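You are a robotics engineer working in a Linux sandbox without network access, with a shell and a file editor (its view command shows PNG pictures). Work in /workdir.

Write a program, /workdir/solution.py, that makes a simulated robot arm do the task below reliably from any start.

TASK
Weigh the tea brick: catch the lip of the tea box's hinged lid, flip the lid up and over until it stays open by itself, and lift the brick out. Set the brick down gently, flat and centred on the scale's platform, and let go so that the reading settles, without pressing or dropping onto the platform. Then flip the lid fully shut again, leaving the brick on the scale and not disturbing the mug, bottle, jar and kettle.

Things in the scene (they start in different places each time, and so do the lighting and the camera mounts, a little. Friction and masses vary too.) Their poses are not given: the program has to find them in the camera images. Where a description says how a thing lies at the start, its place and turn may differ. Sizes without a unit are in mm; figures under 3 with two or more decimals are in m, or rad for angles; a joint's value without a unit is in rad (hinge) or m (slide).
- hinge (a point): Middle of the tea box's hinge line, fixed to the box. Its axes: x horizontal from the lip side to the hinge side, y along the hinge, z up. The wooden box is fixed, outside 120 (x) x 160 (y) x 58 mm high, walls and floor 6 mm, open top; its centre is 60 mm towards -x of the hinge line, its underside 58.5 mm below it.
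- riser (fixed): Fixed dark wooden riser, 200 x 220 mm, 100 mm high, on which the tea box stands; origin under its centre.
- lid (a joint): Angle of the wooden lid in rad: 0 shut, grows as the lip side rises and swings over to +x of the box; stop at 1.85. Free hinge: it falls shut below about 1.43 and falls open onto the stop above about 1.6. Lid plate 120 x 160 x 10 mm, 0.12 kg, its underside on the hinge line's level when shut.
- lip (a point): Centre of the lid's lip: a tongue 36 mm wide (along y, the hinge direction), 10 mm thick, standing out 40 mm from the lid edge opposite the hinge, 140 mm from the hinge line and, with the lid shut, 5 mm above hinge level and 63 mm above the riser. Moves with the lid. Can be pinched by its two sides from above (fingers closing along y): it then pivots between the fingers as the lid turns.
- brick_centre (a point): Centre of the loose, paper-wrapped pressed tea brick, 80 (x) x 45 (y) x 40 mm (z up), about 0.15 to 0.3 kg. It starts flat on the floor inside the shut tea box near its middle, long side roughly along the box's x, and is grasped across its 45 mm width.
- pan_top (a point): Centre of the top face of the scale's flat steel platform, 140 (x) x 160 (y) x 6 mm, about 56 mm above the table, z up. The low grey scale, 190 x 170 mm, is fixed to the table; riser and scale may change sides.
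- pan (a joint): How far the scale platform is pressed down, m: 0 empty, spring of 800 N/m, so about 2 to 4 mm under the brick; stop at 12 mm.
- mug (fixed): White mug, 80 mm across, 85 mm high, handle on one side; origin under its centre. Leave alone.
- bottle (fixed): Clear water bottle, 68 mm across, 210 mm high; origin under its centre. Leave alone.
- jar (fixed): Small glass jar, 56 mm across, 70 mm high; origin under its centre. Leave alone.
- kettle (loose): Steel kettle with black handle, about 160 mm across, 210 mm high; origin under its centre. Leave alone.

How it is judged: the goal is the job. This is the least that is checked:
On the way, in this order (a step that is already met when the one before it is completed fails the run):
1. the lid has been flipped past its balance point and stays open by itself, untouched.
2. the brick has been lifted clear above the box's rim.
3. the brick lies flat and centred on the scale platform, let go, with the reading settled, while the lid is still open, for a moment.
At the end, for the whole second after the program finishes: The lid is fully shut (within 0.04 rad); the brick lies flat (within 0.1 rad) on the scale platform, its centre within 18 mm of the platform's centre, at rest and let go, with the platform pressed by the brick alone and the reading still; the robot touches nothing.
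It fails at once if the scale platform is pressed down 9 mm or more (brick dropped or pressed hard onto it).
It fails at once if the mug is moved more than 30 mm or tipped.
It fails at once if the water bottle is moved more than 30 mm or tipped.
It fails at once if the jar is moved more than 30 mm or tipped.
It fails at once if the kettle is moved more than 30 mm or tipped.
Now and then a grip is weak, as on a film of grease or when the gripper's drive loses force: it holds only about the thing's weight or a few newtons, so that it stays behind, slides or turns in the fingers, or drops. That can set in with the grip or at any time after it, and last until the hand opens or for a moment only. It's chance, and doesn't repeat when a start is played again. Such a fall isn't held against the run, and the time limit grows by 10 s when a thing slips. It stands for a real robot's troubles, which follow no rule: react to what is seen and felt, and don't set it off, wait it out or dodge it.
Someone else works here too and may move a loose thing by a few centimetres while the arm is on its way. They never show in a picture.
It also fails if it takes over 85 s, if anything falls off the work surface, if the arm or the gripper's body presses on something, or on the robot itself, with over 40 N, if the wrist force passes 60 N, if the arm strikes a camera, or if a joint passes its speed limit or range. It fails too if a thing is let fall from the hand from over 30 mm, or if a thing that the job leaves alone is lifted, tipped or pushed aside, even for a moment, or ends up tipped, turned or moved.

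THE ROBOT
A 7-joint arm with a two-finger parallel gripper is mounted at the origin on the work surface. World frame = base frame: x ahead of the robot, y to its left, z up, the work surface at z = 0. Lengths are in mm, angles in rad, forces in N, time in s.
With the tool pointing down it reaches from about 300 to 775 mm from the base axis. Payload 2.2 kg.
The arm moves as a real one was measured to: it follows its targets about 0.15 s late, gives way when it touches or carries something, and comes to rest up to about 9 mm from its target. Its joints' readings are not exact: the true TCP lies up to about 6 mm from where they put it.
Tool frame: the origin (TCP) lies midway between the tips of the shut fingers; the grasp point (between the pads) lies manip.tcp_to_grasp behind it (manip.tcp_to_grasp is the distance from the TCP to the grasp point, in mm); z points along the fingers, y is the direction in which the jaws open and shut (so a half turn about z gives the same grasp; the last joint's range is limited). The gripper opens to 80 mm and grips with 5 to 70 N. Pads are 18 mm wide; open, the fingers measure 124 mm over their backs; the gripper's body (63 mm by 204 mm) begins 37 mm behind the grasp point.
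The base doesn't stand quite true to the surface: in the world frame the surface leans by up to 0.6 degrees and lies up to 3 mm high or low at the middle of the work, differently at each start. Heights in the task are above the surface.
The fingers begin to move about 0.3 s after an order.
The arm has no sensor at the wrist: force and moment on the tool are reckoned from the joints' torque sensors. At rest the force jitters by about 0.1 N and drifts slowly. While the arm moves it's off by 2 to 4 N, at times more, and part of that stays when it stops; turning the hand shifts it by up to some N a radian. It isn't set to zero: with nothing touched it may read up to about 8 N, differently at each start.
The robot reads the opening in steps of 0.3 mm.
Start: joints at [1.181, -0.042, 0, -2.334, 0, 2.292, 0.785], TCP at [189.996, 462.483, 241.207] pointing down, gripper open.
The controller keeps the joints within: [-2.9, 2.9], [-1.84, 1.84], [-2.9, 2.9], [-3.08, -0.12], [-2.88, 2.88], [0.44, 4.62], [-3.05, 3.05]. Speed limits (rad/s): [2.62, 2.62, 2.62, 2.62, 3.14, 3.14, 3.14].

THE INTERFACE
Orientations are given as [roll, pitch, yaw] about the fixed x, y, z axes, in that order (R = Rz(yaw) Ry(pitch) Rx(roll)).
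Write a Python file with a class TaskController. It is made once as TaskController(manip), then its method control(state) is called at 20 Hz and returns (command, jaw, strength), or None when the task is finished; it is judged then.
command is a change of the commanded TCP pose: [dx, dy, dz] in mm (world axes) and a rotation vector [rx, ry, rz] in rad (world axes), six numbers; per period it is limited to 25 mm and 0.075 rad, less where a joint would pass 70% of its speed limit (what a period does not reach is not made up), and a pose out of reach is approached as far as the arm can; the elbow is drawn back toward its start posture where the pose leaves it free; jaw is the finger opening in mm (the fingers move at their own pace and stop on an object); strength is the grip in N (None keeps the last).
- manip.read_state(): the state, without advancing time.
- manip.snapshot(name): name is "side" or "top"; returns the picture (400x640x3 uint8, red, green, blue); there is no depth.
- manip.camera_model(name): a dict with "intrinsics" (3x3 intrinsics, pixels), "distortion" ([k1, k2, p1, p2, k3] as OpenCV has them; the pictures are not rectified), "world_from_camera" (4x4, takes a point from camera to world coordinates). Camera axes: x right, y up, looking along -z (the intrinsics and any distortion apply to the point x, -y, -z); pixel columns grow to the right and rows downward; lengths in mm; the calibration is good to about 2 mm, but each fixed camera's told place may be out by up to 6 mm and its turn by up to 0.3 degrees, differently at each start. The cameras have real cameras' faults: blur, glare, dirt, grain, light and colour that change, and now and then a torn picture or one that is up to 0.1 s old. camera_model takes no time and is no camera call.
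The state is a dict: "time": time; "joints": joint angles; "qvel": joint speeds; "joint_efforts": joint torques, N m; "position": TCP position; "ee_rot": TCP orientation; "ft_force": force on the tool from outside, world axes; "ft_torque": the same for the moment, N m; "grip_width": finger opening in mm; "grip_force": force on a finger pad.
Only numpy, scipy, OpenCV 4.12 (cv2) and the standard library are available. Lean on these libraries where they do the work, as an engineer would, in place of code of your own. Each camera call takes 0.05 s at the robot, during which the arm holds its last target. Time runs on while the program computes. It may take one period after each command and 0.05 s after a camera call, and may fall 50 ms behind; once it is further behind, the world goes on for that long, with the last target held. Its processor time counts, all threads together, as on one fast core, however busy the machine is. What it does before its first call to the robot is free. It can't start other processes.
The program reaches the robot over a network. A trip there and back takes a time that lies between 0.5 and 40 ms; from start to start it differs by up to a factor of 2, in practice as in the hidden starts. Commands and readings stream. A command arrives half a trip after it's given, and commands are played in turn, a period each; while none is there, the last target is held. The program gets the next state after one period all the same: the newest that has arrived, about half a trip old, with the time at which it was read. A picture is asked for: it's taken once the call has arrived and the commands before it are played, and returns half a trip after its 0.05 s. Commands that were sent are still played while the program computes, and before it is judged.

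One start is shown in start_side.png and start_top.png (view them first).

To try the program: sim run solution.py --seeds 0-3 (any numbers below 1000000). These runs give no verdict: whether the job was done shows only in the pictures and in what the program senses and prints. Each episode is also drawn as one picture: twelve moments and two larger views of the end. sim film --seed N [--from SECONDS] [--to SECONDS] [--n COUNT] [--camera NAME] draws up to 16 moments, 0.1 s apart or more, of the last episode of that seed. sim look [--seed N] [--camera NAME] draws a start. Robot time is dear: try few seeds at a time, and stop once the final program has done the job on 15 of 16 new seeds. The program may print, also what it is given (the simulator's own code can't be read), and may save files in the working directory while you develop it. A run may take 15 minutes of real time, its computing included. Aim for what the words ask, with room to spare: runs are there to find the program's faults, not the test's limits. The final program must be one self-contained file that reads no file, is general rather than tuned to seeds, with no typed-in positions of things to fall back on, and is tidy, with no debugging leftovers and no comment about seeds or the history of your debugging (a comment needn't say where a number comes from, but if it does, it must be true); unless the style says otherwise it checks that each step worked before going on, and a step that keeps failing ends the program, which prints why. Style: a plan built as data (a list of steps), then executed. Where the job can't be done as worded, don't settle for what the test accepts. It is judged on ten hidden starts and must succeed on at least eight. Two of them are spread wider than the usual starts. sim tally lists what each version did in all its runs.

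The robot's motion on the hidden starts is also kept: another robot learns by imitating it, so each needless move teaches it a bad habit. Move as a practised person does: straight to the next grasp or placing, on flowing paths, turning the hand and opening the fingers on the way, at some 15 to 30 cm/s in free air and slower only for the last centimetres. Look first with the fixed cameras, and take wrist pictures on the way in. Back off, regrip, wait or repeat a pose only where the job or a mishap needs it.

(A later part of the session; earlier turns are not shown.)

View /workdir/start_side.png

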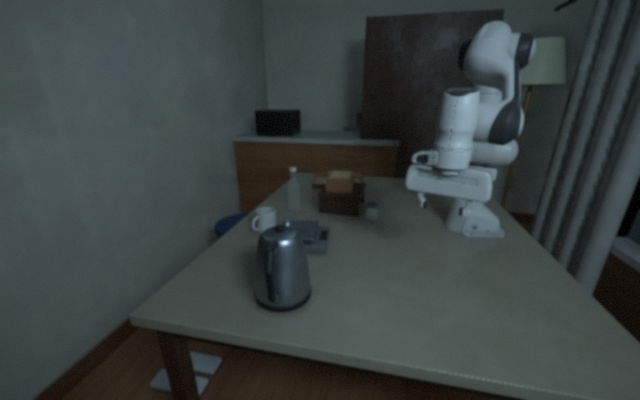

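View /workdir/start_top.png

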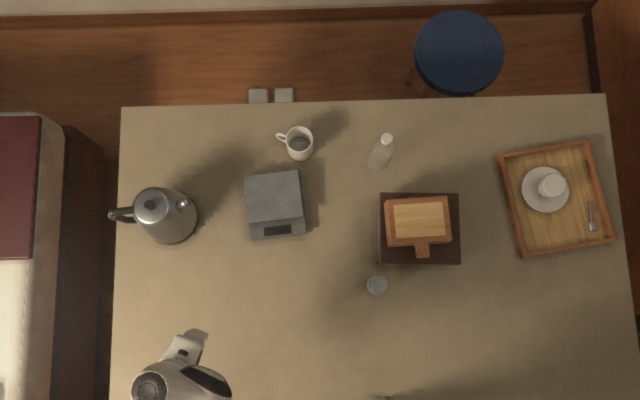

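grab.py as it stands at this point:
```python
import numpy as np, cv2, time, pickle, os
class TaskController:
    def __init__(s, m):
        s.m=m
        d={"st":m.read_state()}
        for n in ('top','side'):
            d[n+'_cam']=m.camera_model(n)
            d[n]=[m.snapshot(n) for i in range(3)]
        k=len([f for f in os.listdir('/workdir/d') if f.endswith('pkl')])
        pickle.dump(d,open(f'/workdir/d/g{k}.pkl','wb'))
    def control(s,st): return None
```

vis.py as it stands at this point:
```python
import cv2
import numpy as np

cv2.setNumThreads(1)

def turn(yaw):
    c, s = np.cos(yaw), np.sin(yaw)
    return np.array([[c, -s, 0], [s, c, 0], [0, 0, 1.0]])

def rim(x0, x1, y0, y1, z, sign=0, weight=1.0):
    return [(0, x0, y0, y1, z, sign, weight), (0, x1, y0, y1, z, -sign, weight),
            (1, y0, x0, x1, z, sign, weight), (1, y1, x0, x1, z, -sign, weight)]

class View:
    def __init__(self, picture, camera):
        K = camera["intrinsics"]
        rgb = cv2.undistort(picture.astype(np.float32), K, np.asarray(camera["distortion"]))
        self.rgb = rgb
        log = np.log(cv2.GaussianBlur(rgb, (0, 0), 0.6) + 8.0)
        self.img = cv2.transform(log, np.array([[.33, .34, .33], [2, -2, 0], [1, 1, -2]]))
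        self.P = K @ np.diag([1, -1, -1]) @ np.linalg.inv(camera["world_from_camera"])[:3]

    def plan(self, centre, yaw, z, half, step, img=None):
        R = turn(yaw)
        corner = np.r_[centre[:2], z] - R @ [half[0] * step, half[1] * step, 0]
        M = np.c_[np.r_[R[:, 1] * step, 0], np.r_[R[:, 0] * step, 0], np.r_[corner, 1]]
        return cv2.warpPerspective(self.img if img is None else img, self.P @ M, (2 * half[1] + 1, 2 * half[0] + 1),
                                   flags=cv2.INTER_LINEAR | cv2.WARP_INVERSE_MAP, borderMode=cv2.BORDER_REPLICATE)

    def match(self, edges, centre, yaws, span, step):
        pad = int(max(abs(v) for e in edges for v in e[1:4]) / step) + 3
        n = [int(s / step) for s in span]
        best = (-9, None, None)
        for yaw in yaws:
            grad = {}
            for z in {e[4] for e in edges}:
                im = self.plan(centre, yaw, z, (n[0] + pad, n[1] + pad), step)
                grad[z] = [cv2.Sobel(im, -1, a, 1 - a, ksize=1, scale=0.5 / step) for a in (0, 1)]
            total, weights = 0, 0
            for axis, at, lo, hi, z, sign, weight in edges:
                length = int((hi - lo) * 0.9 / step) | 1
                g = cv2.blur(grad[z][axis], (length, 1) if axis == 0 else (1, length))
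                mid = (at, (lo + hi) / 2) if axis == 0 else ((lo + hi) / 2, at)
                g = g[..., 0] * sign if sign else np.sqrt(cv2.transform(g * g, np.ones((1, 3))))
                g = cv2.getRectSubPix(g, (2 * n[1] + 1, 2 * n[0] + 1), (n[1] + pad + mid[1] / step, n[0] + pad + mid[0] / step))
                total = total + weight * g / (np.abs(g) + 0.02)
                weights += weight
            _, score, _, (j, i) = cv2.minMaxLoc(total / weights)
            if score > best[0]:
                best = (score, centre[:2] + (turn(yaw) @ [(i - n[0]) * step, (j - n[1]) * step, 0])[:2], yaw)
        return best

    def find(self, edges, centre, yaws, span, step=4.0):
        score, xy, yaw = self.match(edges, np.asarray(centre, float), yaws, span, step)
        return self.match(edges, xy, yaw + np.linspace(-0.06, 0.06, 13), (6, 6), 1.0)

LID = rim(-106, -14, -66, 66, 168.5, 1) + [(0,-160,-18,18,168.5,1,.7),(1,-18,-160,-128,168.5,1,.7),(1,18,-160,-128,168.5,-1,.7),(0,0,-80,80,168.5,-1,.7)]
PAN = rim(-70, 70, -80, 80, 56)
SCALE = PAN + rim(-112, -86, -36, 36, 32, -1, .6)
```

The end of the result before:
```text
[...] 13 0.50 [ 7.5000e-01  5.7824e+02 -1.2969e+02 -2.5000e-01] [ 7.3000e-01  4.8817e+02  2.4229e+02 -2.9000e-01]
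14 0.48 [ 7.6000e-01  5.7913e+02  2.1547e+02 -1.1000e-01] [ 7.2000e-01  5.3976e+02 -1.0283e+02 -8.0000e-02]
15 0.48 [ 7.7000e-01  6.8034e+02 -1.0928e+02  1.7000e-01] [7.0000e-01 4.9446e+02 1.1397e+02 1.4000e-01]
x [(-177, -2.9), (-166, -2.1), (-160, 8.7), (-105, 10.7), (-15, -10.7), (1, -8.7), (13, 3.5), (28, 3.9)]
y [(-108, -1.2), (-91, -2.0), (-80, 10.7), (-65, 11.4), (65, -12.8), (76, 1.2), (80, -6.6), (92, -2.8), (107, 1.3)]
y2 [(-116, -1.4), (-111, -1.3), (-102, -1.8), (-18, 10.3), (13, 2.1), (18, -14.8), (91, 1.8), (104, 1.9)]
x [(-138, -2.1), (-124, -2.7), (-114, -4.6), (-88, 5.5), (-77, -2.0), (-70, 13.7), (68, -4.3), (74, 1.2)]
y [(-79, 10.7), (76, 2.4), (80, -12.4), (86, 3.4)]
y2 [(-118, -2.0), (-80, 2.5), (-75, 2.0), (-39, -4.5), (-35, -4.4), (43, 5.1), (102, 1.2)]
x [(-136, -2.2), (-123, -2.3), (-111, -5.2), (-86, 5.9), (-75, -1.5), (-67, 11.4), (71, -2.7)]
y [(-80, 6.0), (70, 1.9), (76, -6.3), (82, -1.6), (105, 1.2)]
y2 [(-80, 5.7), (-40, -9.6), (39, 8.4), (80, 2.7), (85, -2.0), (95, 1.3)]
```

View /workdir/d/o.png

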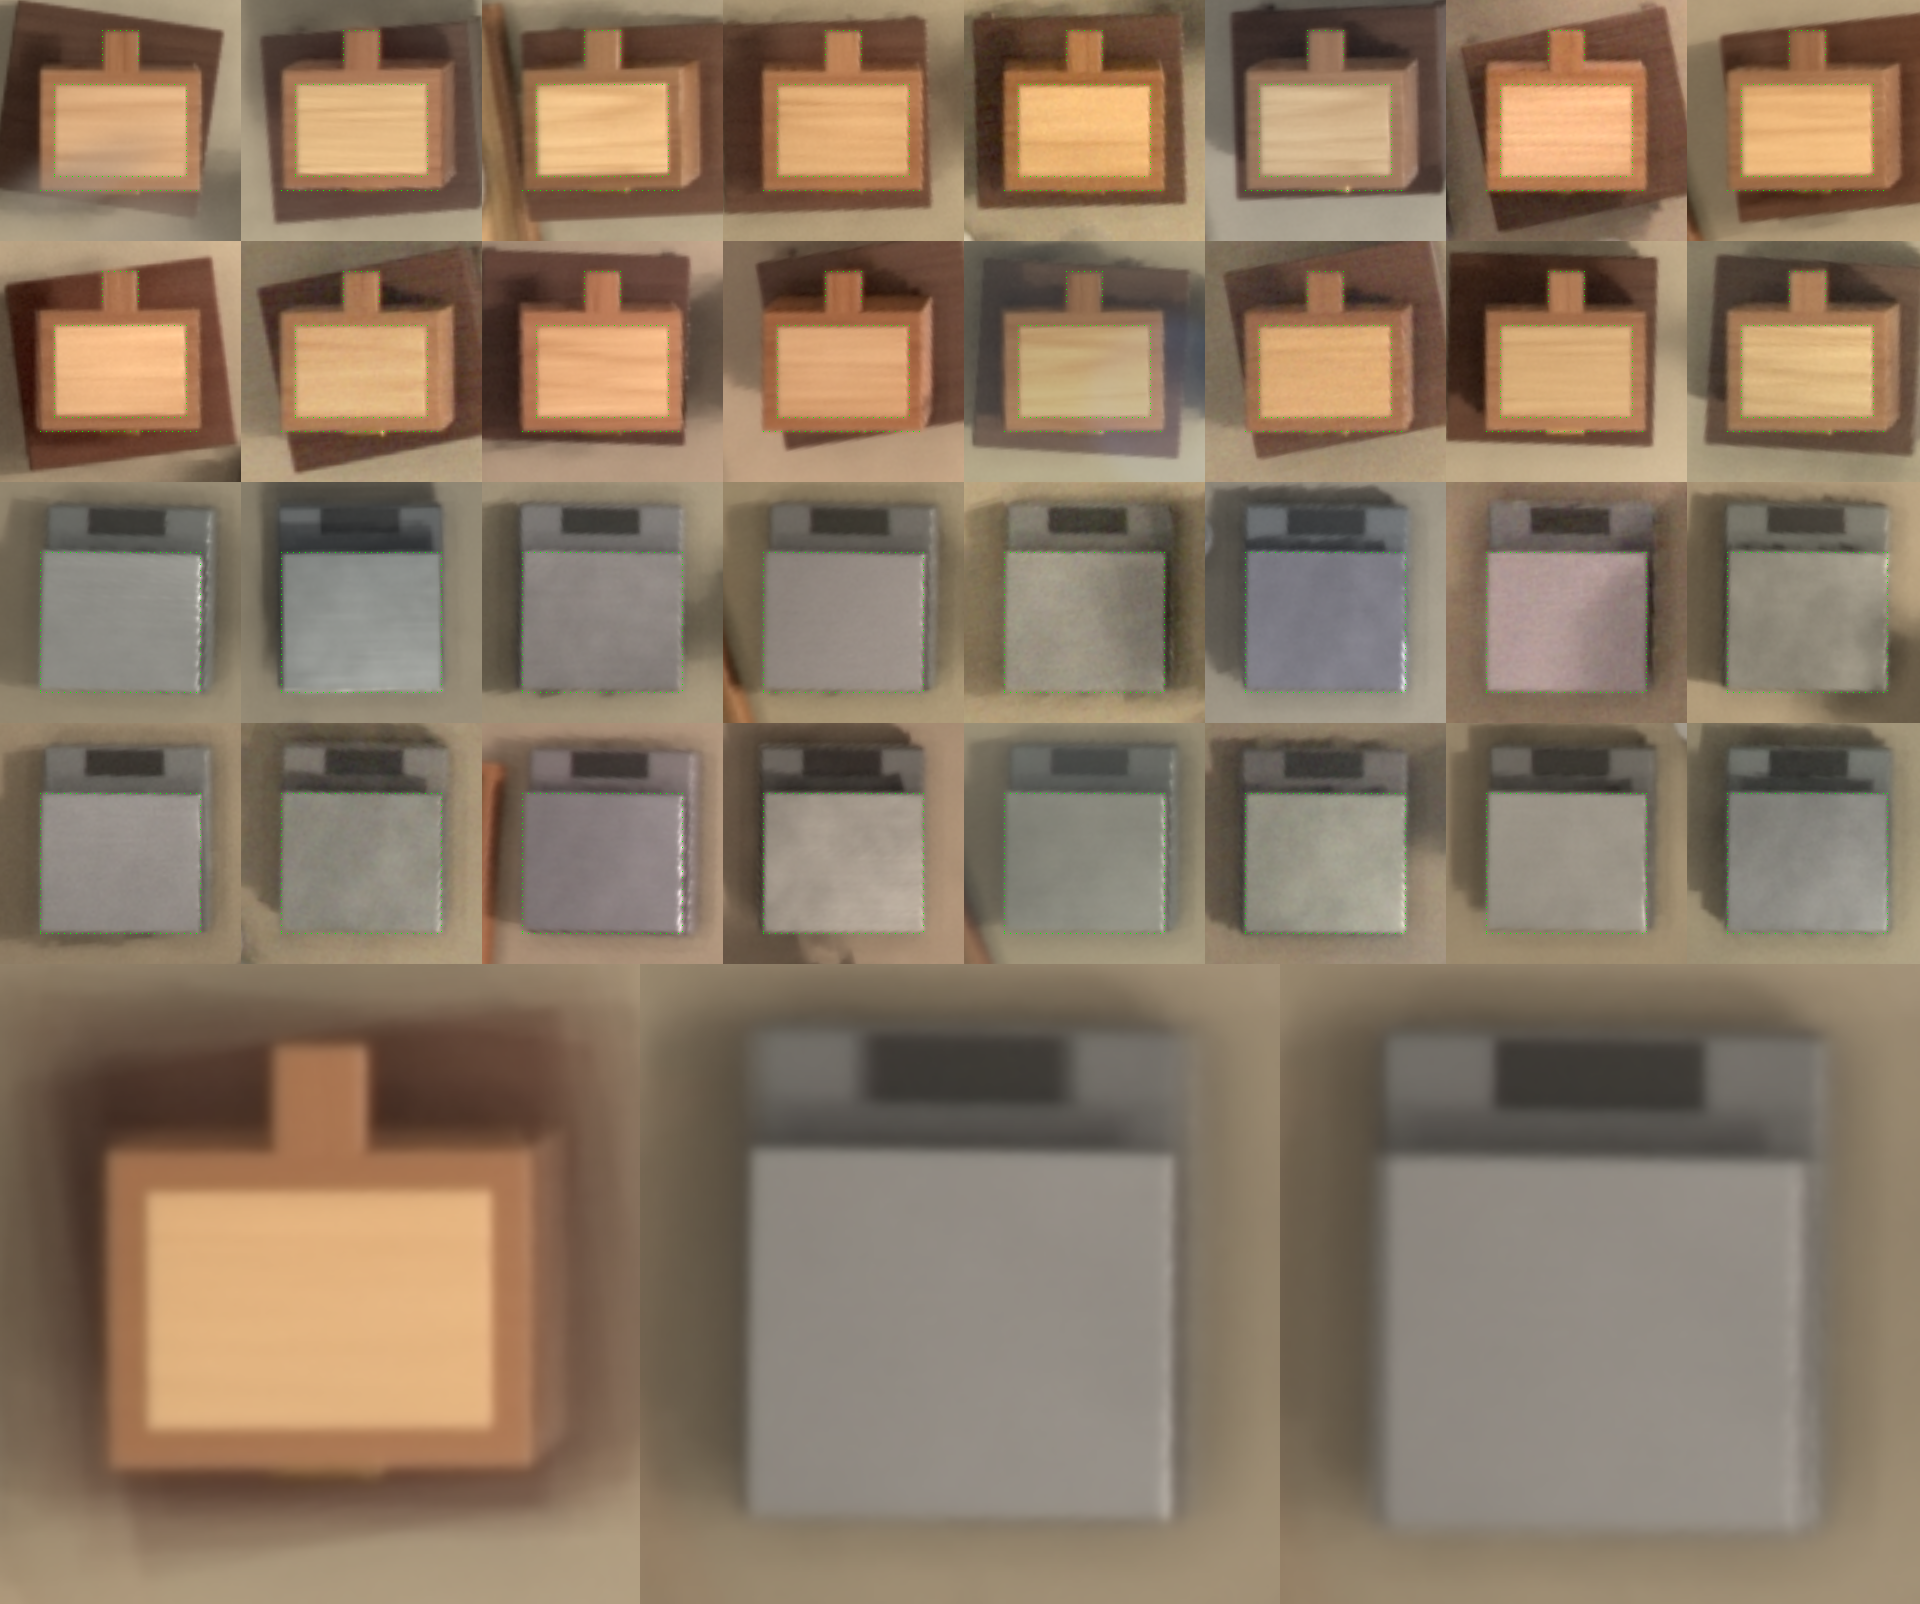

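```bash
cd /workdir; sed -i 's/rim(-106, -14, -66, 66/rim(-105, -15, -65, 65/; s/-36, 36, 32/-40, 40, 30/' vis.py
cat vis.py > exp.py; cat >> exp.py <<'E'
import pickle,os
from scipy.spatial.transform import Rotation as Rot
DT=.05
def rot(p): return Rot.from_euler('xyz',[np.pi,-p[4],p[3]])
class TaskController:
    def __init__(s,m):
        s.m=m; s.cam=m.camera_model('top')
        v=View(np.median([m.snapshot('top') for _ in range(3)],0),s.cam)
        s.b=v.find(LID,(560,0),np.arange(-.7,.71,.07),(300,480))
        s.s=v.find(SCALE,(560,0),np.arange(-.7,.71,.07),(300,480))
        s.st=m.read_state(); s.ref=s.pose(); s.cmd=s.ref.copy(); s.bias=np.zeros(5); s.hist=[s.ref]*4
        s.jaw=80;s.f=20;s.log=[];s.pics={};s.tag='';s.g=s.run()
    def pose(s):
        R=Rot.from_euler('xyz',s.st['ee_rot']); e=s.st['ee_rot']
        return np.r_[s.st['position']-R.apply([0,0,8.8]),e[2],-e[1]]
    def tick(s,ref,gain=0):
        s.ref=ref; s.bias[:3]+=gain*(s.hist[-4]-s.pose())[:3]; s.hist.append(ref)
        c=ref+s.bias; a,b=rot(s.cmd),rot(c)
        d=np.r_[c[:3]+b.apply([0,0,8.8])-s.cmd[:3]-a.apply([0,0,8.8]),(b*a.inv()).as_rotvec()]
        s.cmd=c; s.log.append(dict(s.st,tag=s.tag,ref=ref,cmd=c,pose=s.pose()))
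        yield d,s.jaw,s.f
    def go(s,p,T,gain=0):
        a=s.ref; p=np.array(p,float)
        for u in np.arange(1,int(T/DT)+1)/int(T/DT):
            yield from s.tick(a+(p-a)*(3*u*u-2*u**3),gain)
    def wait(s,T,gain=0):
        for _ in range(int(T/DT)): yield from s.tick(s.ref,gain)
    def B(s,x,y,z,t=0): return np.r_[s.b[1]+(turn(s.b[2])@[x,y,0])[:2],z,s.b[2],t]
    def lip(s,a): return s.B(-146*np.cos(a)+5*np.sin(a),0,158.5+146*np.sin(a)+5*np.cos(a))
    def arc(s,a,b,T):
        for u in np.arange(1,int(T/DT)+1)/int(T/DT):
            yield from s.tick(s.lip(a+(b-a)*(3*u*u-2*u**3)))
    def snap(s,n): s.pics[n]=[s.m.snapshot('top'),s.m.snapshot('side'),s.pose()]
    def run(s):
        up=np.array([0,0,1,0,0.])
        s.tag='app'; s.jaw=70
        yield from s.go(s.lip(0)+50*up,2.5); yield from s.wait(.5)
        s.tag='down'; yield from s.go(s.lip(0),.8); yield from s.wait(.6)
        s.tag='settle'; yield from s.wait(1,.12); s.snap('lip')
        s.tag='pinch'; s.jaw=0; s.f=15; yield from s.wait(1.5)
        s.tag='arc'; yield from s.arc(0,1.78,2.5); yield from s.wait(.6)
        s.tag='stop'; yield from s.arc(1.78,1.93,1.2); yield from s.wait(.5); s.snap('open')
        s.tag='rel'; s.jaw=70; yield from s.wait(1)
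        s.tag='aside'; yield from s.go(s.B(30,0,345),.6)
        side=np.sign(s.s[1][1]-s.b[1][1])
        yield from s.go(s.B(-70,0,345),.8); s.snap('a0')
        yield from s.go(s.B(-70,side*100,300),.8); yield from s.wait(.2); s.snap('a1')
        yield from s.go(s.B(-70,side*200,300),.8); yield from s.wait(.2); s.snap('a2')
        yield from s.go(s.B(-70,-side*100,300),1.5); yield from s.wait(.2); s.snap('a3')
        s.tag='tobrick'; yield from s.go(s.B(-60,0,200),1.2,.08); yield from s.go(s.B(-60,0,134),1.2,.08); yield from s.wait(.4,.1)
        s.tag='grip'; s.jaw=0; s.f=40; yield from s.wait(1.2)
        s.tag='lift'; yield from s.go(s.B(-60,0,230),1); yield from s.wait(.5)
        s.tag='carry'; yield from s.go(s.B(-60,side*200,230),1.2)
        P=np.r_[s.s[1],84,s.s[2],0]
        yield from s.go(P+100*up,1.2,.08); yield from s.go(P+20*up,1,.08); yield from s.wait(.5,.1)
        s.tag='place'
        for i in range(50): yield from s.tick(s.ref-.5*up)
        yield from s.wait(.7)
        s.tag='let'; s.jaw=70; yield from s.wait(1)
        s.tag='away'; yield from s.go(P+150*up,1); yield from s.go(s.B(-70,0,345),1.6); yield from s.wait(.2); s.snap('end')
        k=len([f for f in os.listdir('/workdir/d') if f.startswith('e')])
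        pickle.dump(dict(log=s.log,pics=s.pics,b=s.b,s=s.s,cam=s.cam),open(f'/workdir/d/e{k}.pkl','wb'))
    def control(s,st):
        s.st=st; return next(s.g,None)
E
sim run exp.py --seeds 0-2; ls pics; python3 -c "import matplotlib"
```

```text
seed 0: ran (36.29 s, 0.25 s of it while the program computed)
  peaks (forces smoothed over 0.04 s; joint_speed as a share of its limit): {'wrist_N': 21.17, 'joint_speed': 0.26}
seed 1: ran (36.43 s, 0.37 s of it while the program computed)
  peaks (forces smoothed over 0.04 s; joint_speed as a share of its limit): {'wrist_N': 49.83, 'joint_speed': 0.33}
seed 2: ran (36.4 s, 0.34 s of it while the program computed)
  peaks (forces smoothed over 0.04 s; joint_speed as a share of its limit): {'wrist_N': 21.49, 'joint_speed': 0.37}
seed 0 drawn, picture: /workdir/pics/film_19_0.png
seed 1 drawn, picture: /workdir/pics/film_19_1.png
seed 2 drawn, picture: /workdir/pics/film_19_2.png
3 run
film_19_0.png
film_19_1.png
film_19_2.png
Traceback (most recent call last):
  File "<string>", line 1, in <module>
    import matplotlib
ModuleNotFoundError: No module named 'matplotlib'
```

View /workdir/pics/film_19_1.png

```bash
cd /workdir; cat > pl.py <<'E'
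import pickle,sys,cv2,numpy as np
from vis import turn
def panel(t,Y,lo,hi,name,tags,W=1900,H=230,grid=5):
    im=np.full((H,W,3),255,np.uint8); X=((t-t[0])/(t[-1]-t[0])*(W-40)+35).astype(int)
    f=lambda y:np.clip((hi-y)/(hi-lo)*H,0,H-1).astype(int)
    for g in np.arange(np.ceil(lo/grid)*grid,hi,grid):
        y=int(f(np.array(g))); cv2.line(im,(0,y),(W,y),(120,)*3 if g==0 else (225,)*3); cv2.putText(im,'%g'%g,(0,y),0,.35,(0,0,0))
    for i in range(len(t)):
        if i==0 or tags[i]!=tags[i-1]: cv2.line(im,(X[i],0),(X[i],H),(180,)*3); cv2.putText(im,tags[i][:9]+' %.1f'%t[i],(X[i],H-5),0,.35,(0,0,0))
    for y,c in zip(Y.T,[(0,0,255),(0,160,0),(255,0,0),(0,0,0)]): cv2.polylines(im,[np.c_[X,f(y)].astype(np.int32)],False,c,1,cv2.LINE_AA)
    cv2.putText(im,name,(40,14),0,.5,(0,0,0)); im[-1]=0; return im
o=[]
for f in sys.argv[1:]:
    d=pickle.load(open(f'd/{f}.pkl','rb')); L=d['log']; g=lambda k:np.array([l[k] for l in L]); t=g('time'); tags=g('tag'); R=turn(d['b'][2])
    o+=[panel(t,(g('pose')[:,:3]-np.roll(g('cmd')[:,:3],4,0))@R,-15,15,f+' pose-cmd(delayed)',tags),
        panel(t,np.c_[(g('ft_force')-g('ft_force')[0])@R,g('grip_width')/5],-20,20,'force, width/5',tags,H=330)]
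cv2.imwrite('d/p.png',np.vstack(o))
E
python3 pl.py e0 e1 e2
python3 -c "
import pickle,cv2,numpy as np
o=[]
for k in range(3):
    d=pickle.load(open(f'd/e{k}.pkl','rb'))
    o.append(np.hstack([d['pics'][n][0][90:340,170:570] for n in ('lip','a0','a1','a2','a3')]))
    o.append(np.hstack([d['pics'][n][0][90:340,170:570] for n in ('open','end')]+[cv2.resize(d['pics'][n][1][110:235,230:430],None,fx=2,fy=2) for n in ('lip','open','end')]))
cv2.imwrite('d/o.png',np.vstack(o)[...,::-1])"
```

View /workdir/d/p.png

View /workdir/d/o.png

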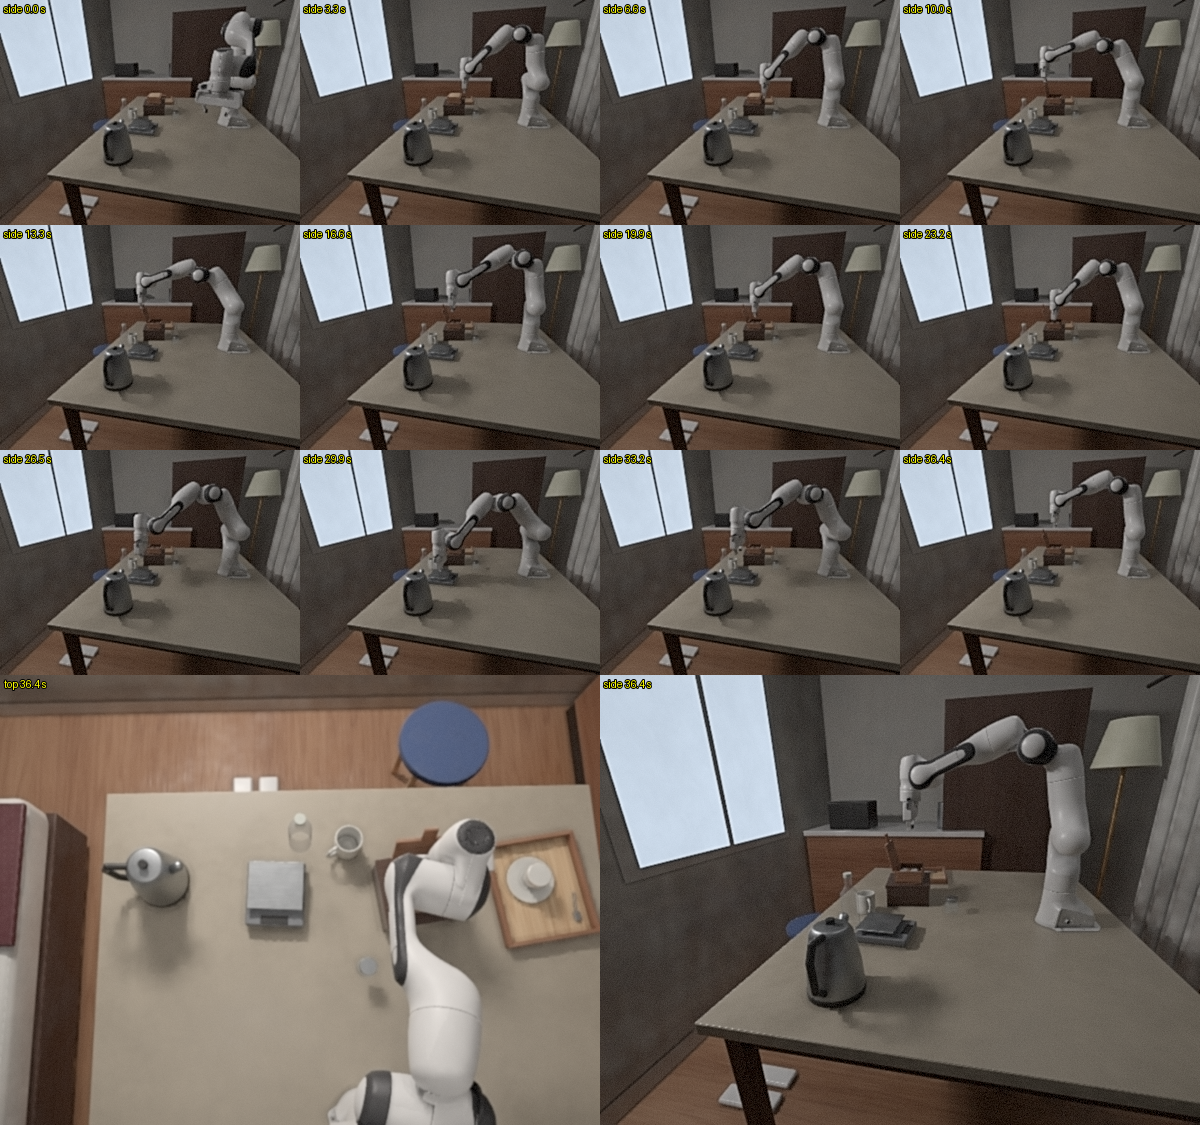

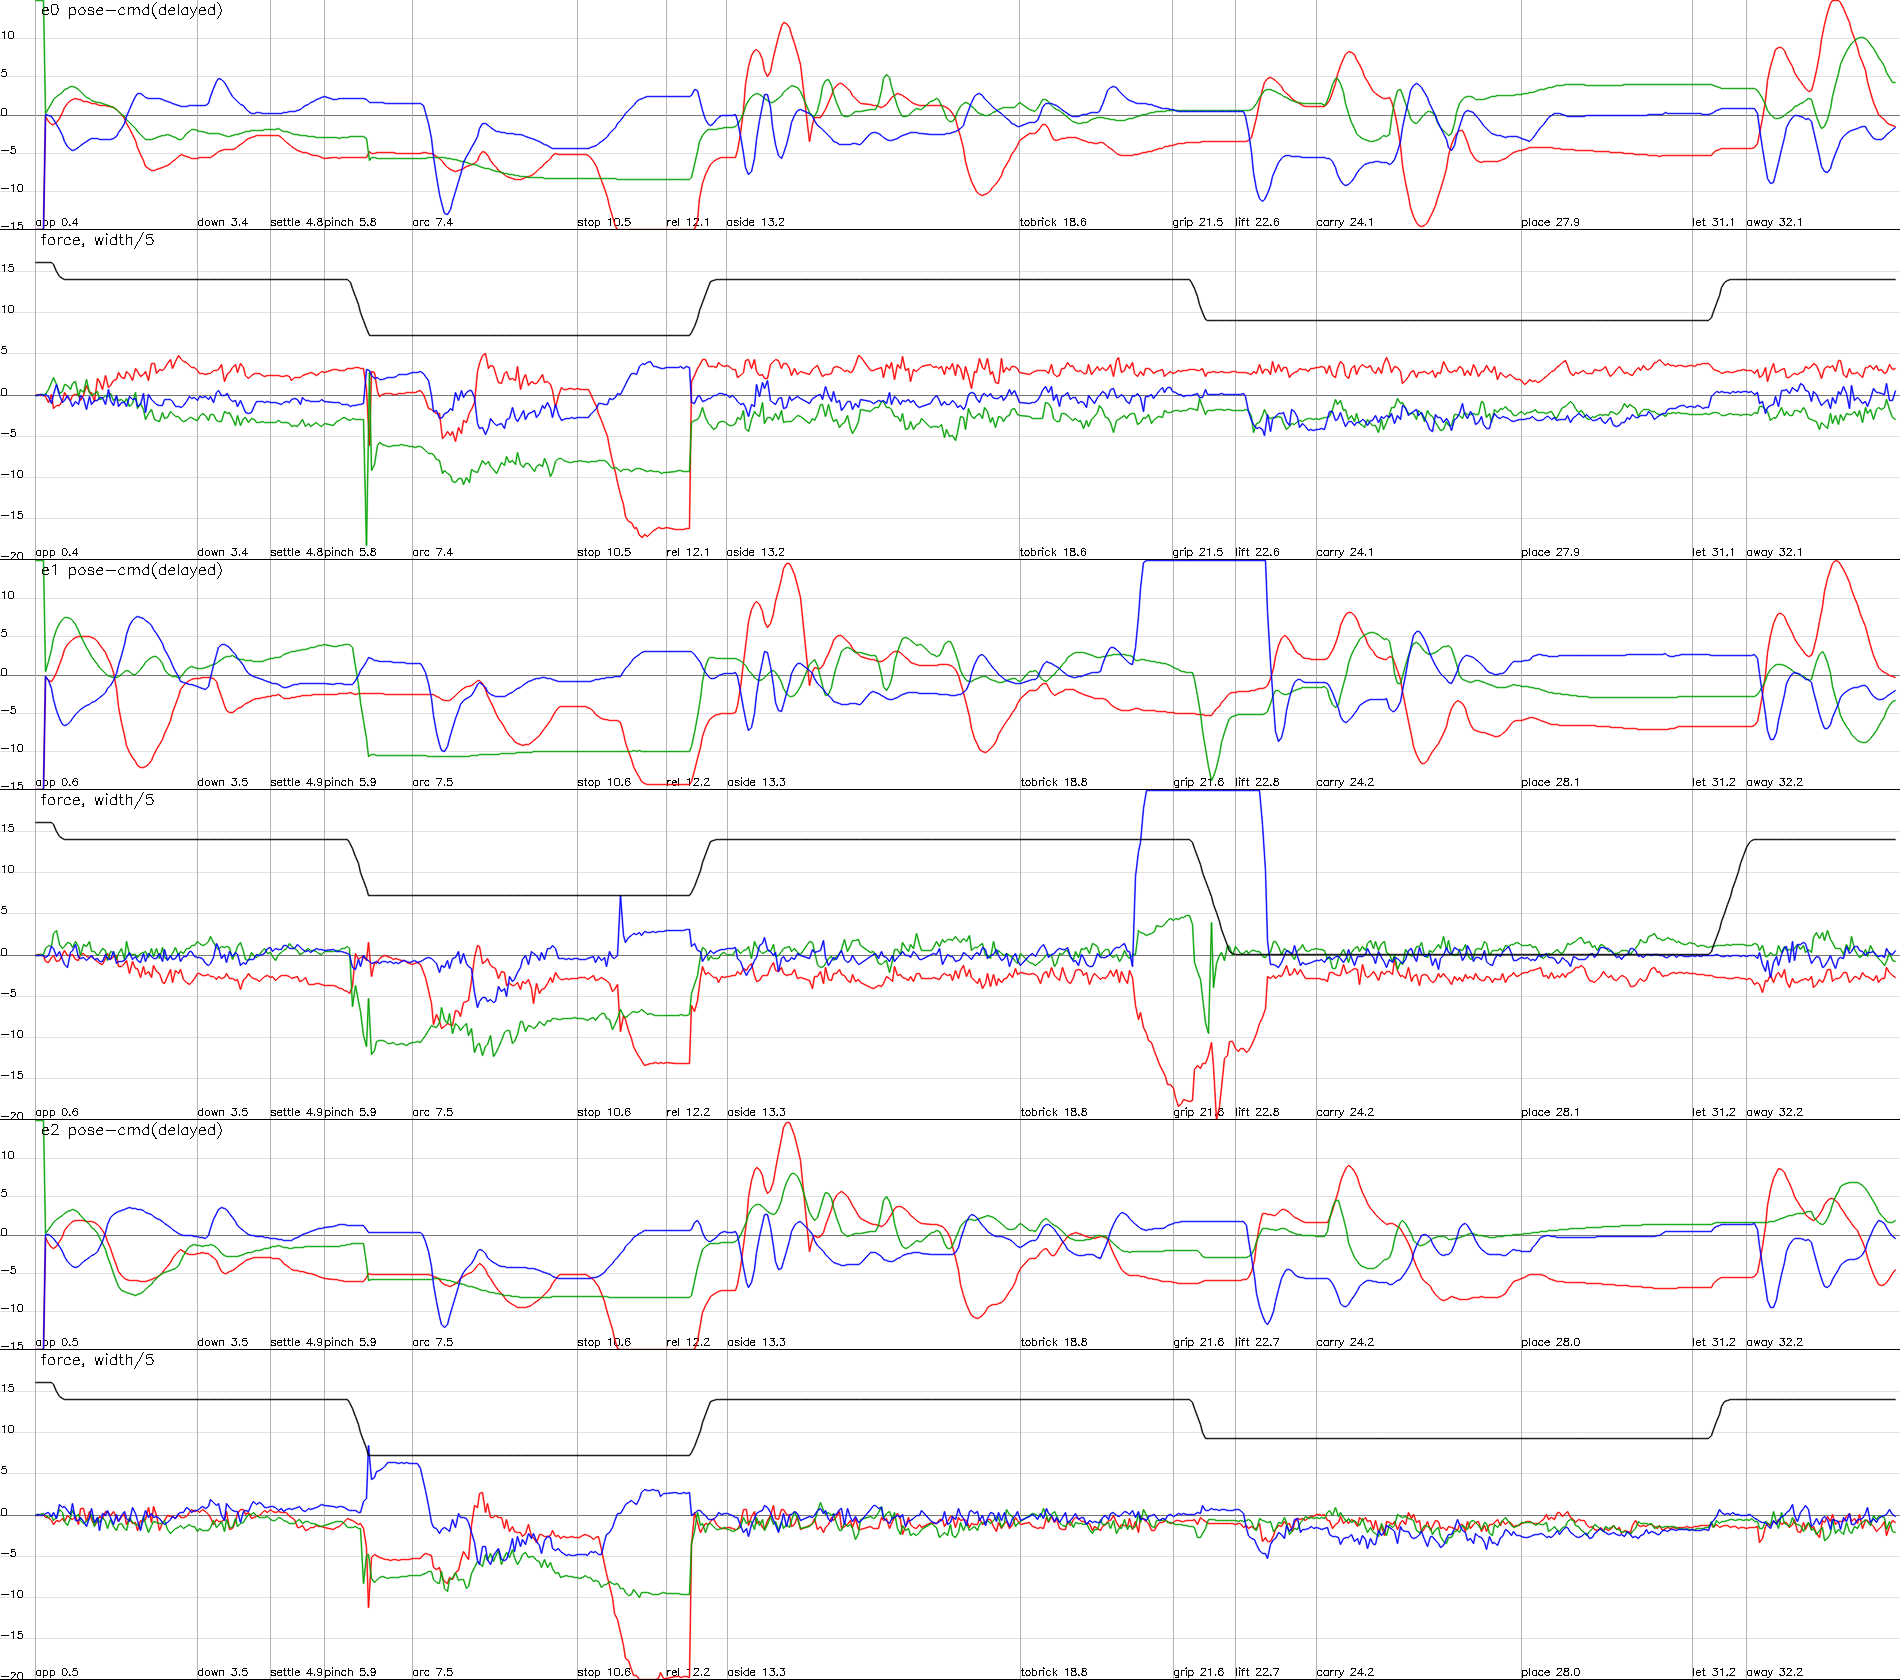

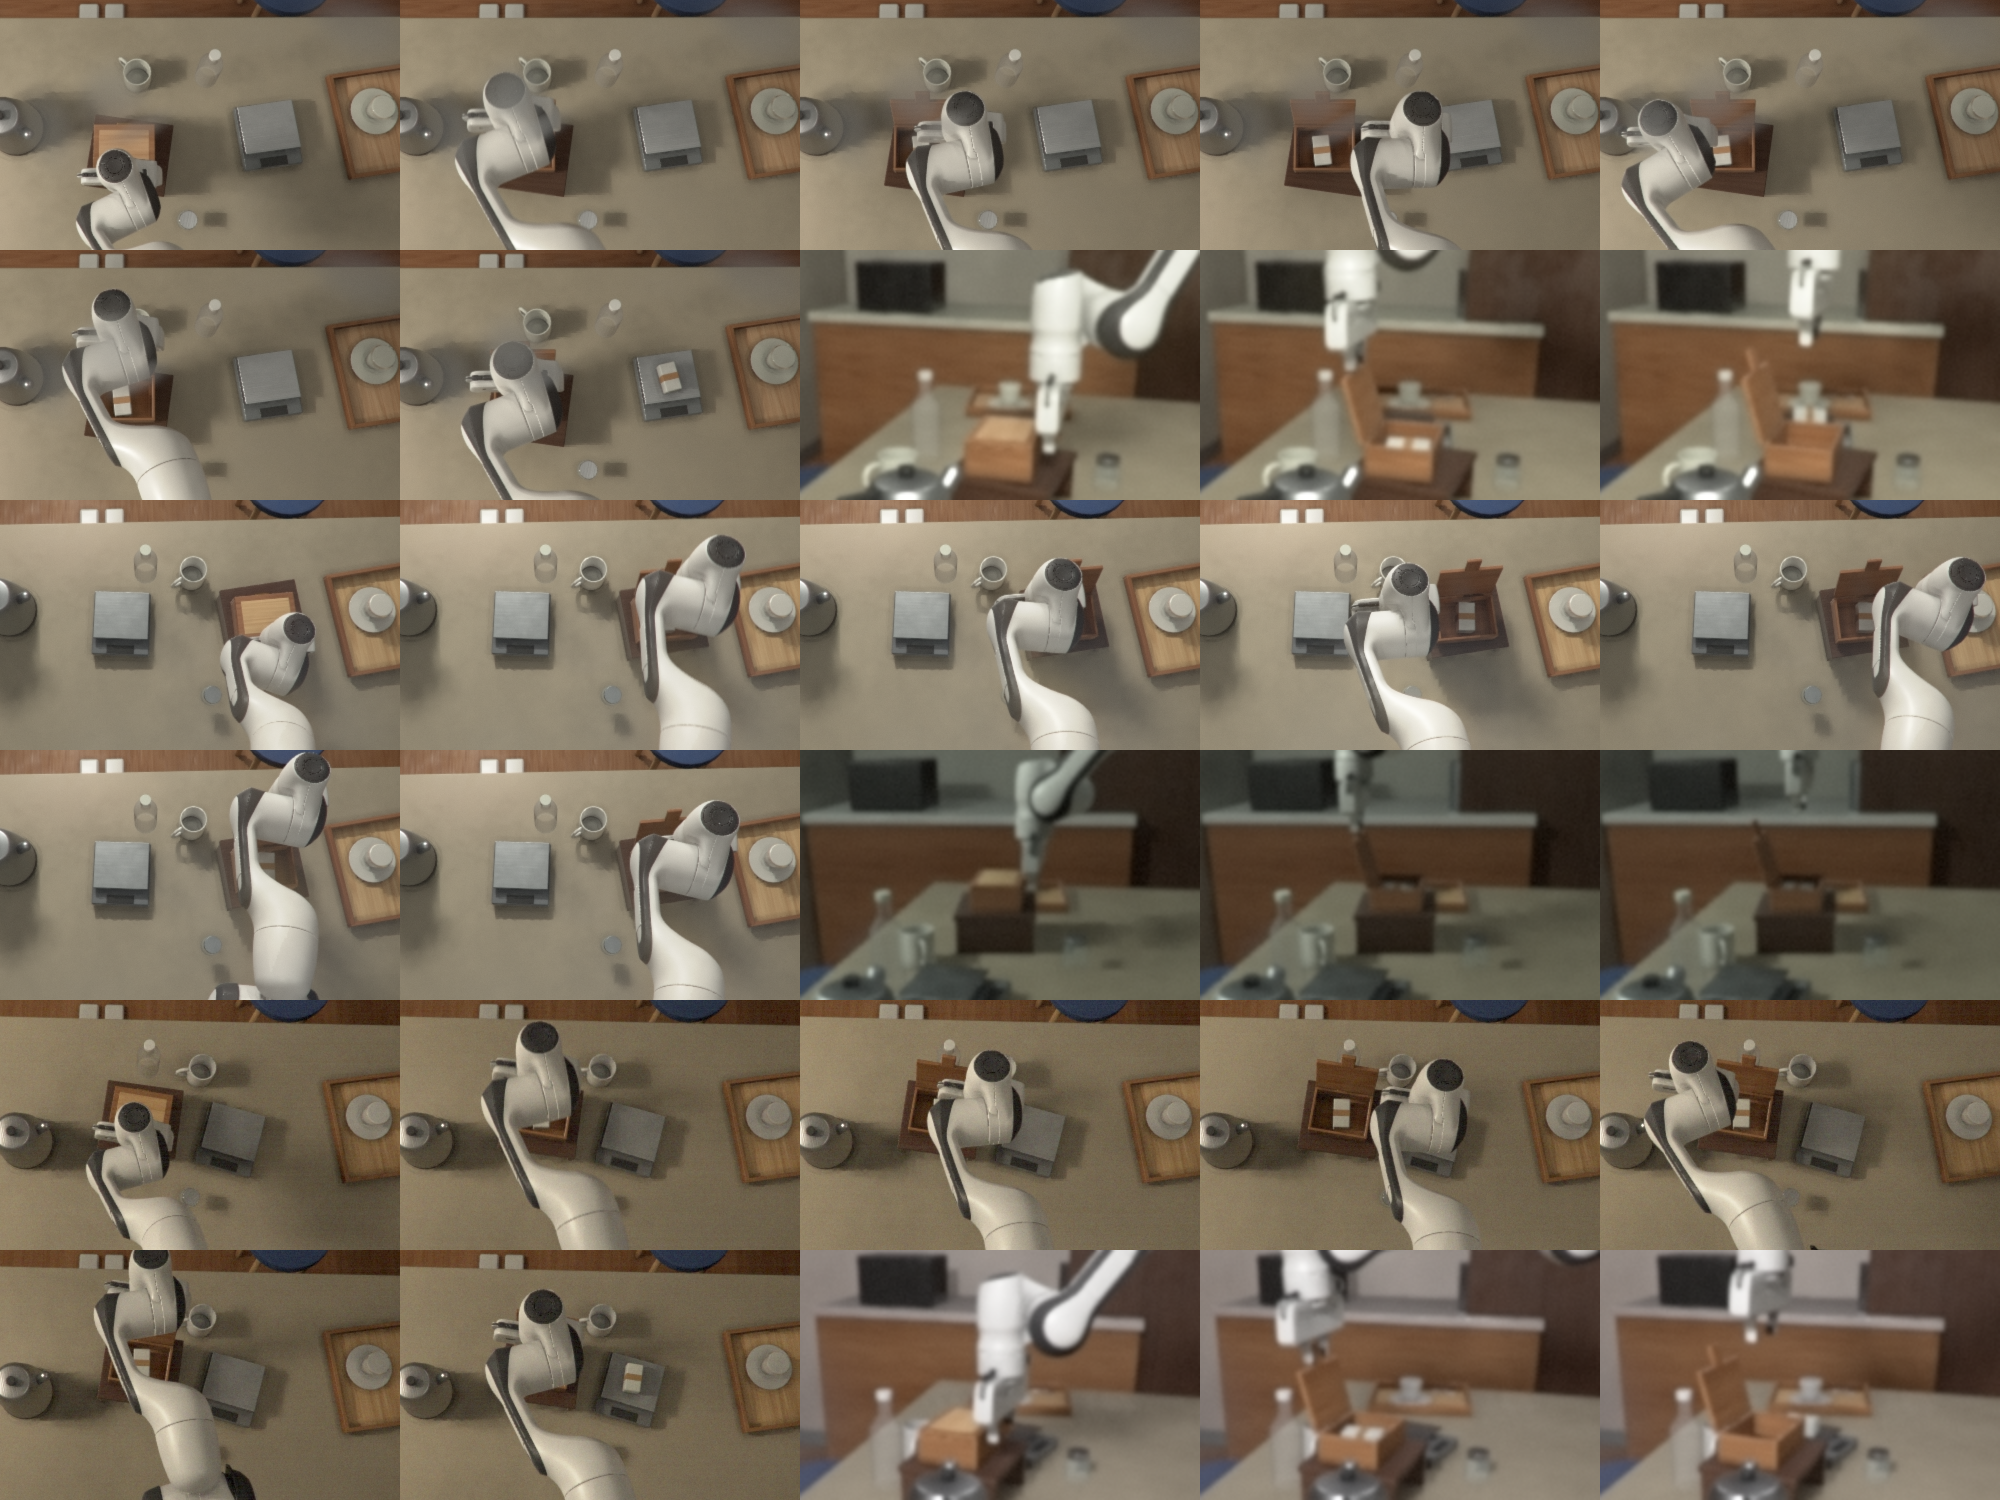

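```bash
cd /workdir; cat > t2.py <<'E'
import pickle,numpy as np
from vis import turn
np.set_printoptions(linewidth=220,suppress=True,precision=2)
for k in range(3):
    d=pickle.load(open(f'd/e{k}.pkl','rb')); L=d['log']; g=lambda k:np.array([l[k] for l in L]); tag=g('tag'); R=turn(d['b'][2])
    P=(g('pose')[:,:3]-np.r_[d['b'][1],158.5])@R
    for n in ('settle','pinch','arc','stop'):
        i=np.where(tag==n)[0][-1]; print(n,P[i],np.hypot(P[i,0],P[i,2]),g('pose')[i,3:]-g('cmd')[i,3:],g('grip_force')[i],g('grip_width')[i])
    m=np.where((tag=='place')|(tag=='let'))[0]; m=np.arange(m[0]-8,m[-1]-5)
    print('z',g('pose')[m,2].round(1)); print('F',g('ft_force')[m,2])
    m=np.isin(tag,['aside','app']); X=np.c_[g('ft_force'),g('ft_torque')][m]
    from scipy.ndimage import uniform_filter1d as u
    X=X-u(X,31,axis=0); print('std',X.std(0),'corr',np.corrcoef(X.T)[2],'auto',[round(np.corrcoef(X[j:,2],X[:-j,2])[0,1],2) for j in range(1,6)])
    print('dt',np.unique(np.diff(g('time')).round(3))[:8])
    i=np.where(tag=='grip')[0]; print(g('grip_width')[i],g('grip_force')[i])
E
python3 t2.py
```

```text
settle [-147.07   -0.4     6.43] 147.2095914328364 [ 0.01 -0.01] 0.0 69.91799999999999
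pinch [-145.9    -2.87    4.99] 145.9807927035051 [ 0.   -0.02] 14.952044785022736 35.772
arc [ 35.16  -5.47 135.84] 140.32147012134453 [-0.01  0.01] 15.061659067869186 36.043
stop [ 36.07  -5.65 135.75] 140.46277570480245 [-0.02 -0.04] 15.108567327260971 36.043
z [102.9 102.3 102.4 102.6 102.8 103.  103.1 103.1 103.1 103.1 103.  103.  103.  102.9 102.9 102.8 102.8 102.7 102.7 102.5 102.1 101.7 101.1 100.5  99.9  99.3  98.7  98.2  97.7  97.3  96.8  96.3  95.9  95.4  94.9  94.4
  93.9  93.4  92.9  92.4  91.9  91.4  90.9  90.4  89.9  89.4  88.9  88.4  87.9  87.4  86.9  86.5  86.   85.5  85.   84.5  84.   83.5  83.   82.5  82.1  81.8  81.7  81.7  81.7  81.7  81.7  81.6  81.6  81.6  81.6  81.6
  81.6  81.6  81.6  81.6  81.6  81.6  81.6  81.9  82.1  82.3  82.3  82.3  82.3]
F [-6.57 -6.34 -6.35 -6.49 -6.75 -6.86 -6.72 -6.68 -6.58 -6.6  -6.58 -6.57 -6.25 -6.62 -6.75 -6.76 -6.62 -6.23 -6.32 -6.7  -6.38 -6.73 -6.64 -6.63 -6.67 -6.11 -7.   -6.43 -6.27 -5.92 -6.1  -6.34 -6.08 -6.35 -6.72 -6.78
 -6.68 -6.42 -6.91 -7.08 -6.61 -6.39 -7.42 -7.5  -7.42 -6.99 -6.95 -6.37 -6.66 -6.   -6.38 -6.43 -6.1  -6.11 -6.18 -5.72 -5.99 -6.69 -6.46 -6.13 -5.86 -5.87 -5.48 -5.37 -5.34 -5.27 -5.1  -5.   -4.97 -5.14 -5.1  -5.12
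 -5.14 -4.97 -5.09 -5.28 -5.18 -5.14 -3.8  -3.59 -3.21 -3.4  -3.29 -3.41 -3.42]
std [0.71 0.84 0.64 0.13 0.12 0.03] corr [-0.32  0.28  1.    0.38  0.3   0.22] auto [np.float64(0.25), np.float64(0.22), np.float64(0.05), np.float64(-0.06), np.float64(-0.11)]
dt [0.05 0.17 0.17]
[69.92 69.92 69.92 69.92 69.92 69.92 69.92 68.29 64.5  59.89 55.01 50.13 45.53 45.26 45.26 45.26 45.26 45.26 45.26 45.26 45.26 45.26 45.26] [ 0.    0.    0.    0.    0.    0.    0.    0.    0.    0.    1.12  0.3  39.2  38.94 38.94 38.94 38.94 38.94 38.94 38.94 38.94 38.94 38.94]
settle [-145.76    0.71    5.12] 145.84730976465093 [-0.01 -0.01] 0.0 69.91799999999999
pinch [-145.85  -14.01    7.63] 146.04741567541484 [-0.01 -0.  ] 14.817770272493362 36.043
arc [ 33.73 -13.54 142.02] 145.97098081168264 [0.01 0.02] 15.00485211610794 35.772
stop [ 44.38 -13.46 139.13] 146.03506916079755 [ 0.01 -0.01] 15.02942606806755 35.772
z [103.3 102.8 103.2 103.9 104.5 104.9 105.1 105.  105.  105.  105.  104.9 104.8 104.5 104.1 103.6 103.  102.4 101.9 101.4 100.9 100.4  99.9  99.5  99.   98.5  98.   97.5  97.   96.5  96.   95.5  95.   94.5  94.   93.5
  93.   92.5  92.   91.5  91.   90.5  90.   89.5  89.   88.5  88.   87.6  87.1  86.6  86.1  85.6  85.1  84.6  84.1  83.6  83.1  82.6  82.1  81.6  81.2  80.7  80.5  80.3  80.4  80.4  80.5  80.6  80.6  80.6  80.6  80.6
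  80.6  80.6  80.6  80.6  80.6  80.6  80.5  80.5  80.5  80.5  80.5  80.5  80.5]
F [-1.03 -0.56 -0.14  0.14 -0.71 -1.46 -1.5  -1.23 -1.2  -1.25 -1.21 -1.51 -1.46 -1.49 -0.86 -0.98 -0.87 -0.68 -1.17 -1.13 -1.27 -1.91 -1.78 -1.13 -1.57 -1.64 -2.24 -1.07 -1.2  -1.44 -1.35 -1.35 -1.25 -0.83 -0.64 -1.14
 -0.71  0.05  0.05 -0.12 -0.05 -0.37 -0.67 -1.22 -1.02 -1.44 -0.9  -0.81 -0.11 -0.08 -0.37 -1.   -0.92 -1.15 -0.76 -0.75 -0.87 -0.74 -0.84 -0.97 -0.92 -1.15 -1.1  -0.92 -0.75 -1.11 -0.88 -0.89 -1.06 -1.   -1.02 -0.94
 -0.98 -0.91 -0.99 -0.96 -0.93 -0.86 -0.86 -0.88 -0.81 -0.91 -1.   -0.99 -0.87]
std [0.62 0.79 0.67 0.06 0.05 0.05] corr [-0.27 -0.12  1.   -0.11 -0.49 -0.16] auto [np.float64(0.42), np.float64(0.19), np.float64(0.02), np.float64(-0.14), np.float64(-0.3)]
dt [0.05 0.17]
[69.92 69.92 69.92 69.92 69.92 69.92 69.92 68.29 64.5  59.89 55.01 50.13 45.26 40.38 35.5  30.62 25.47 20.6  15.72 10.57  5.69  2.17  1.08] [21.39 22.43 23.22 23.15 23.12 23.1  23.09 22.84 20.2  20.17 20.09 19.95 19.77 19.63 31.11 22.74 24.33 23.69 23.75 22.8  22.41 21.06 21.22]
settle [-146.95    0.09    6.03] 147.07619886929695 [ 0.01 -0.02] 0.0 69.91799999999999
pinch [-146.04   -4.26    4.91] 146.12741296180351 [ 0.   -0.02] 14.984324723482132 35.772
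arc [ 35.15  -6.5  135.69] 140.16884576531544 [-0.01 -0.  ] 14.987243860960007 36.043
stop [ 37.2   -6.64 135.11] 140.1354671162137 [-0.02 -0.06] 15.077823847532272 36.043
z [103.1 102.6 102.7 103.2 103.7 103.9 104.  104.  104.  104.  104.  104.  103.9 103.9 103.9 103.7 103.5 103.1 102.5 102.  101.4 100.8 100.3  99.8  99.3  98.8  98.3  97.8  97.3  96.8  96.4  95.9  95.4  94.9  94.4  93.9
  93.4  92.9  92.4  91.9  91.4  90.9  90.4  89.9  89.4  88.9  88.4  87.9  87.4  86.9  86.4  85.9  85.5  85.   84.5  84.   83.5  83.   82.5  82.1  81.8  81.6  81.6  81.6  81.6  81.6  81.6  81.6  81.6  81.6  81.6  81.6
  81.6  81.6  81.6  81.6  81.6  81.6  81.6  81.9  82.2  82.4  82.5  82.5  82.5]
F [-6.14 -5.99 -5.16 -5.42 -5.8  -5.4  -5.81 -5.83 -5.94 -6.15 -6.08 -5.98 -5.8  -5.75 -5.75 -5.58 -5.79 -6.09 -5.93 -6.14 -5.72 -5.28 -5.73 -5.28 -4.83 -4.83 -5.46 -5.72 -6.03 -6.09 -5.99 -5.56 -5.61 -6.23 -6.06 -5.65
 -5.34 -5.   -5.42 -5.46 -5.77 -5.62 -5.52 -5.76 -5.8  -5.74 -5.99 -5.33 -5.68 -6.06 -6.02 -6.25 -5.87 -5.77 -5.13 -5.56 -5.39 -5.52 -5.74 -5.72 -5.24 -5.23 -5.33 -5.17 -5.15 -5.21 -5.18 -5.14 -5.18 -5.15 -5.25 -5.16
 -5.25 -5.21 -5.26 -5.19 -5.17 -5.26 -4.25 -4.09 -3.6  -2.74 -3.02 -3.26 -3.21]
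std [0.66 0.73 0.73 0.07 0.04 0.05] corr [-0.07  0.09  1.   -0.46  0.14  0.07] auto [np.float64(0.38), np.float64(0.19), np.float64(-0.01), np.float64(-0.16), np.float64(-0.15)]
dt [0.05 0.17]
[69.92 69.92 69.92 69.92 69.92 69.92 69.92 68.29 64.5  59.89 55.01 50.13 46.34 46.07 46.07 46.07 46.07 46.07 46.07 46.07 46.07 46.07 46.07] [ 0.    0.    0.    0.    0.    0.    0.    0.    0.    0.44  0.53  0.62 37.97 37.91 37.9  37.9  37.9  37.9  37.9  37.9  37.9  37.9  37.9 ]
```

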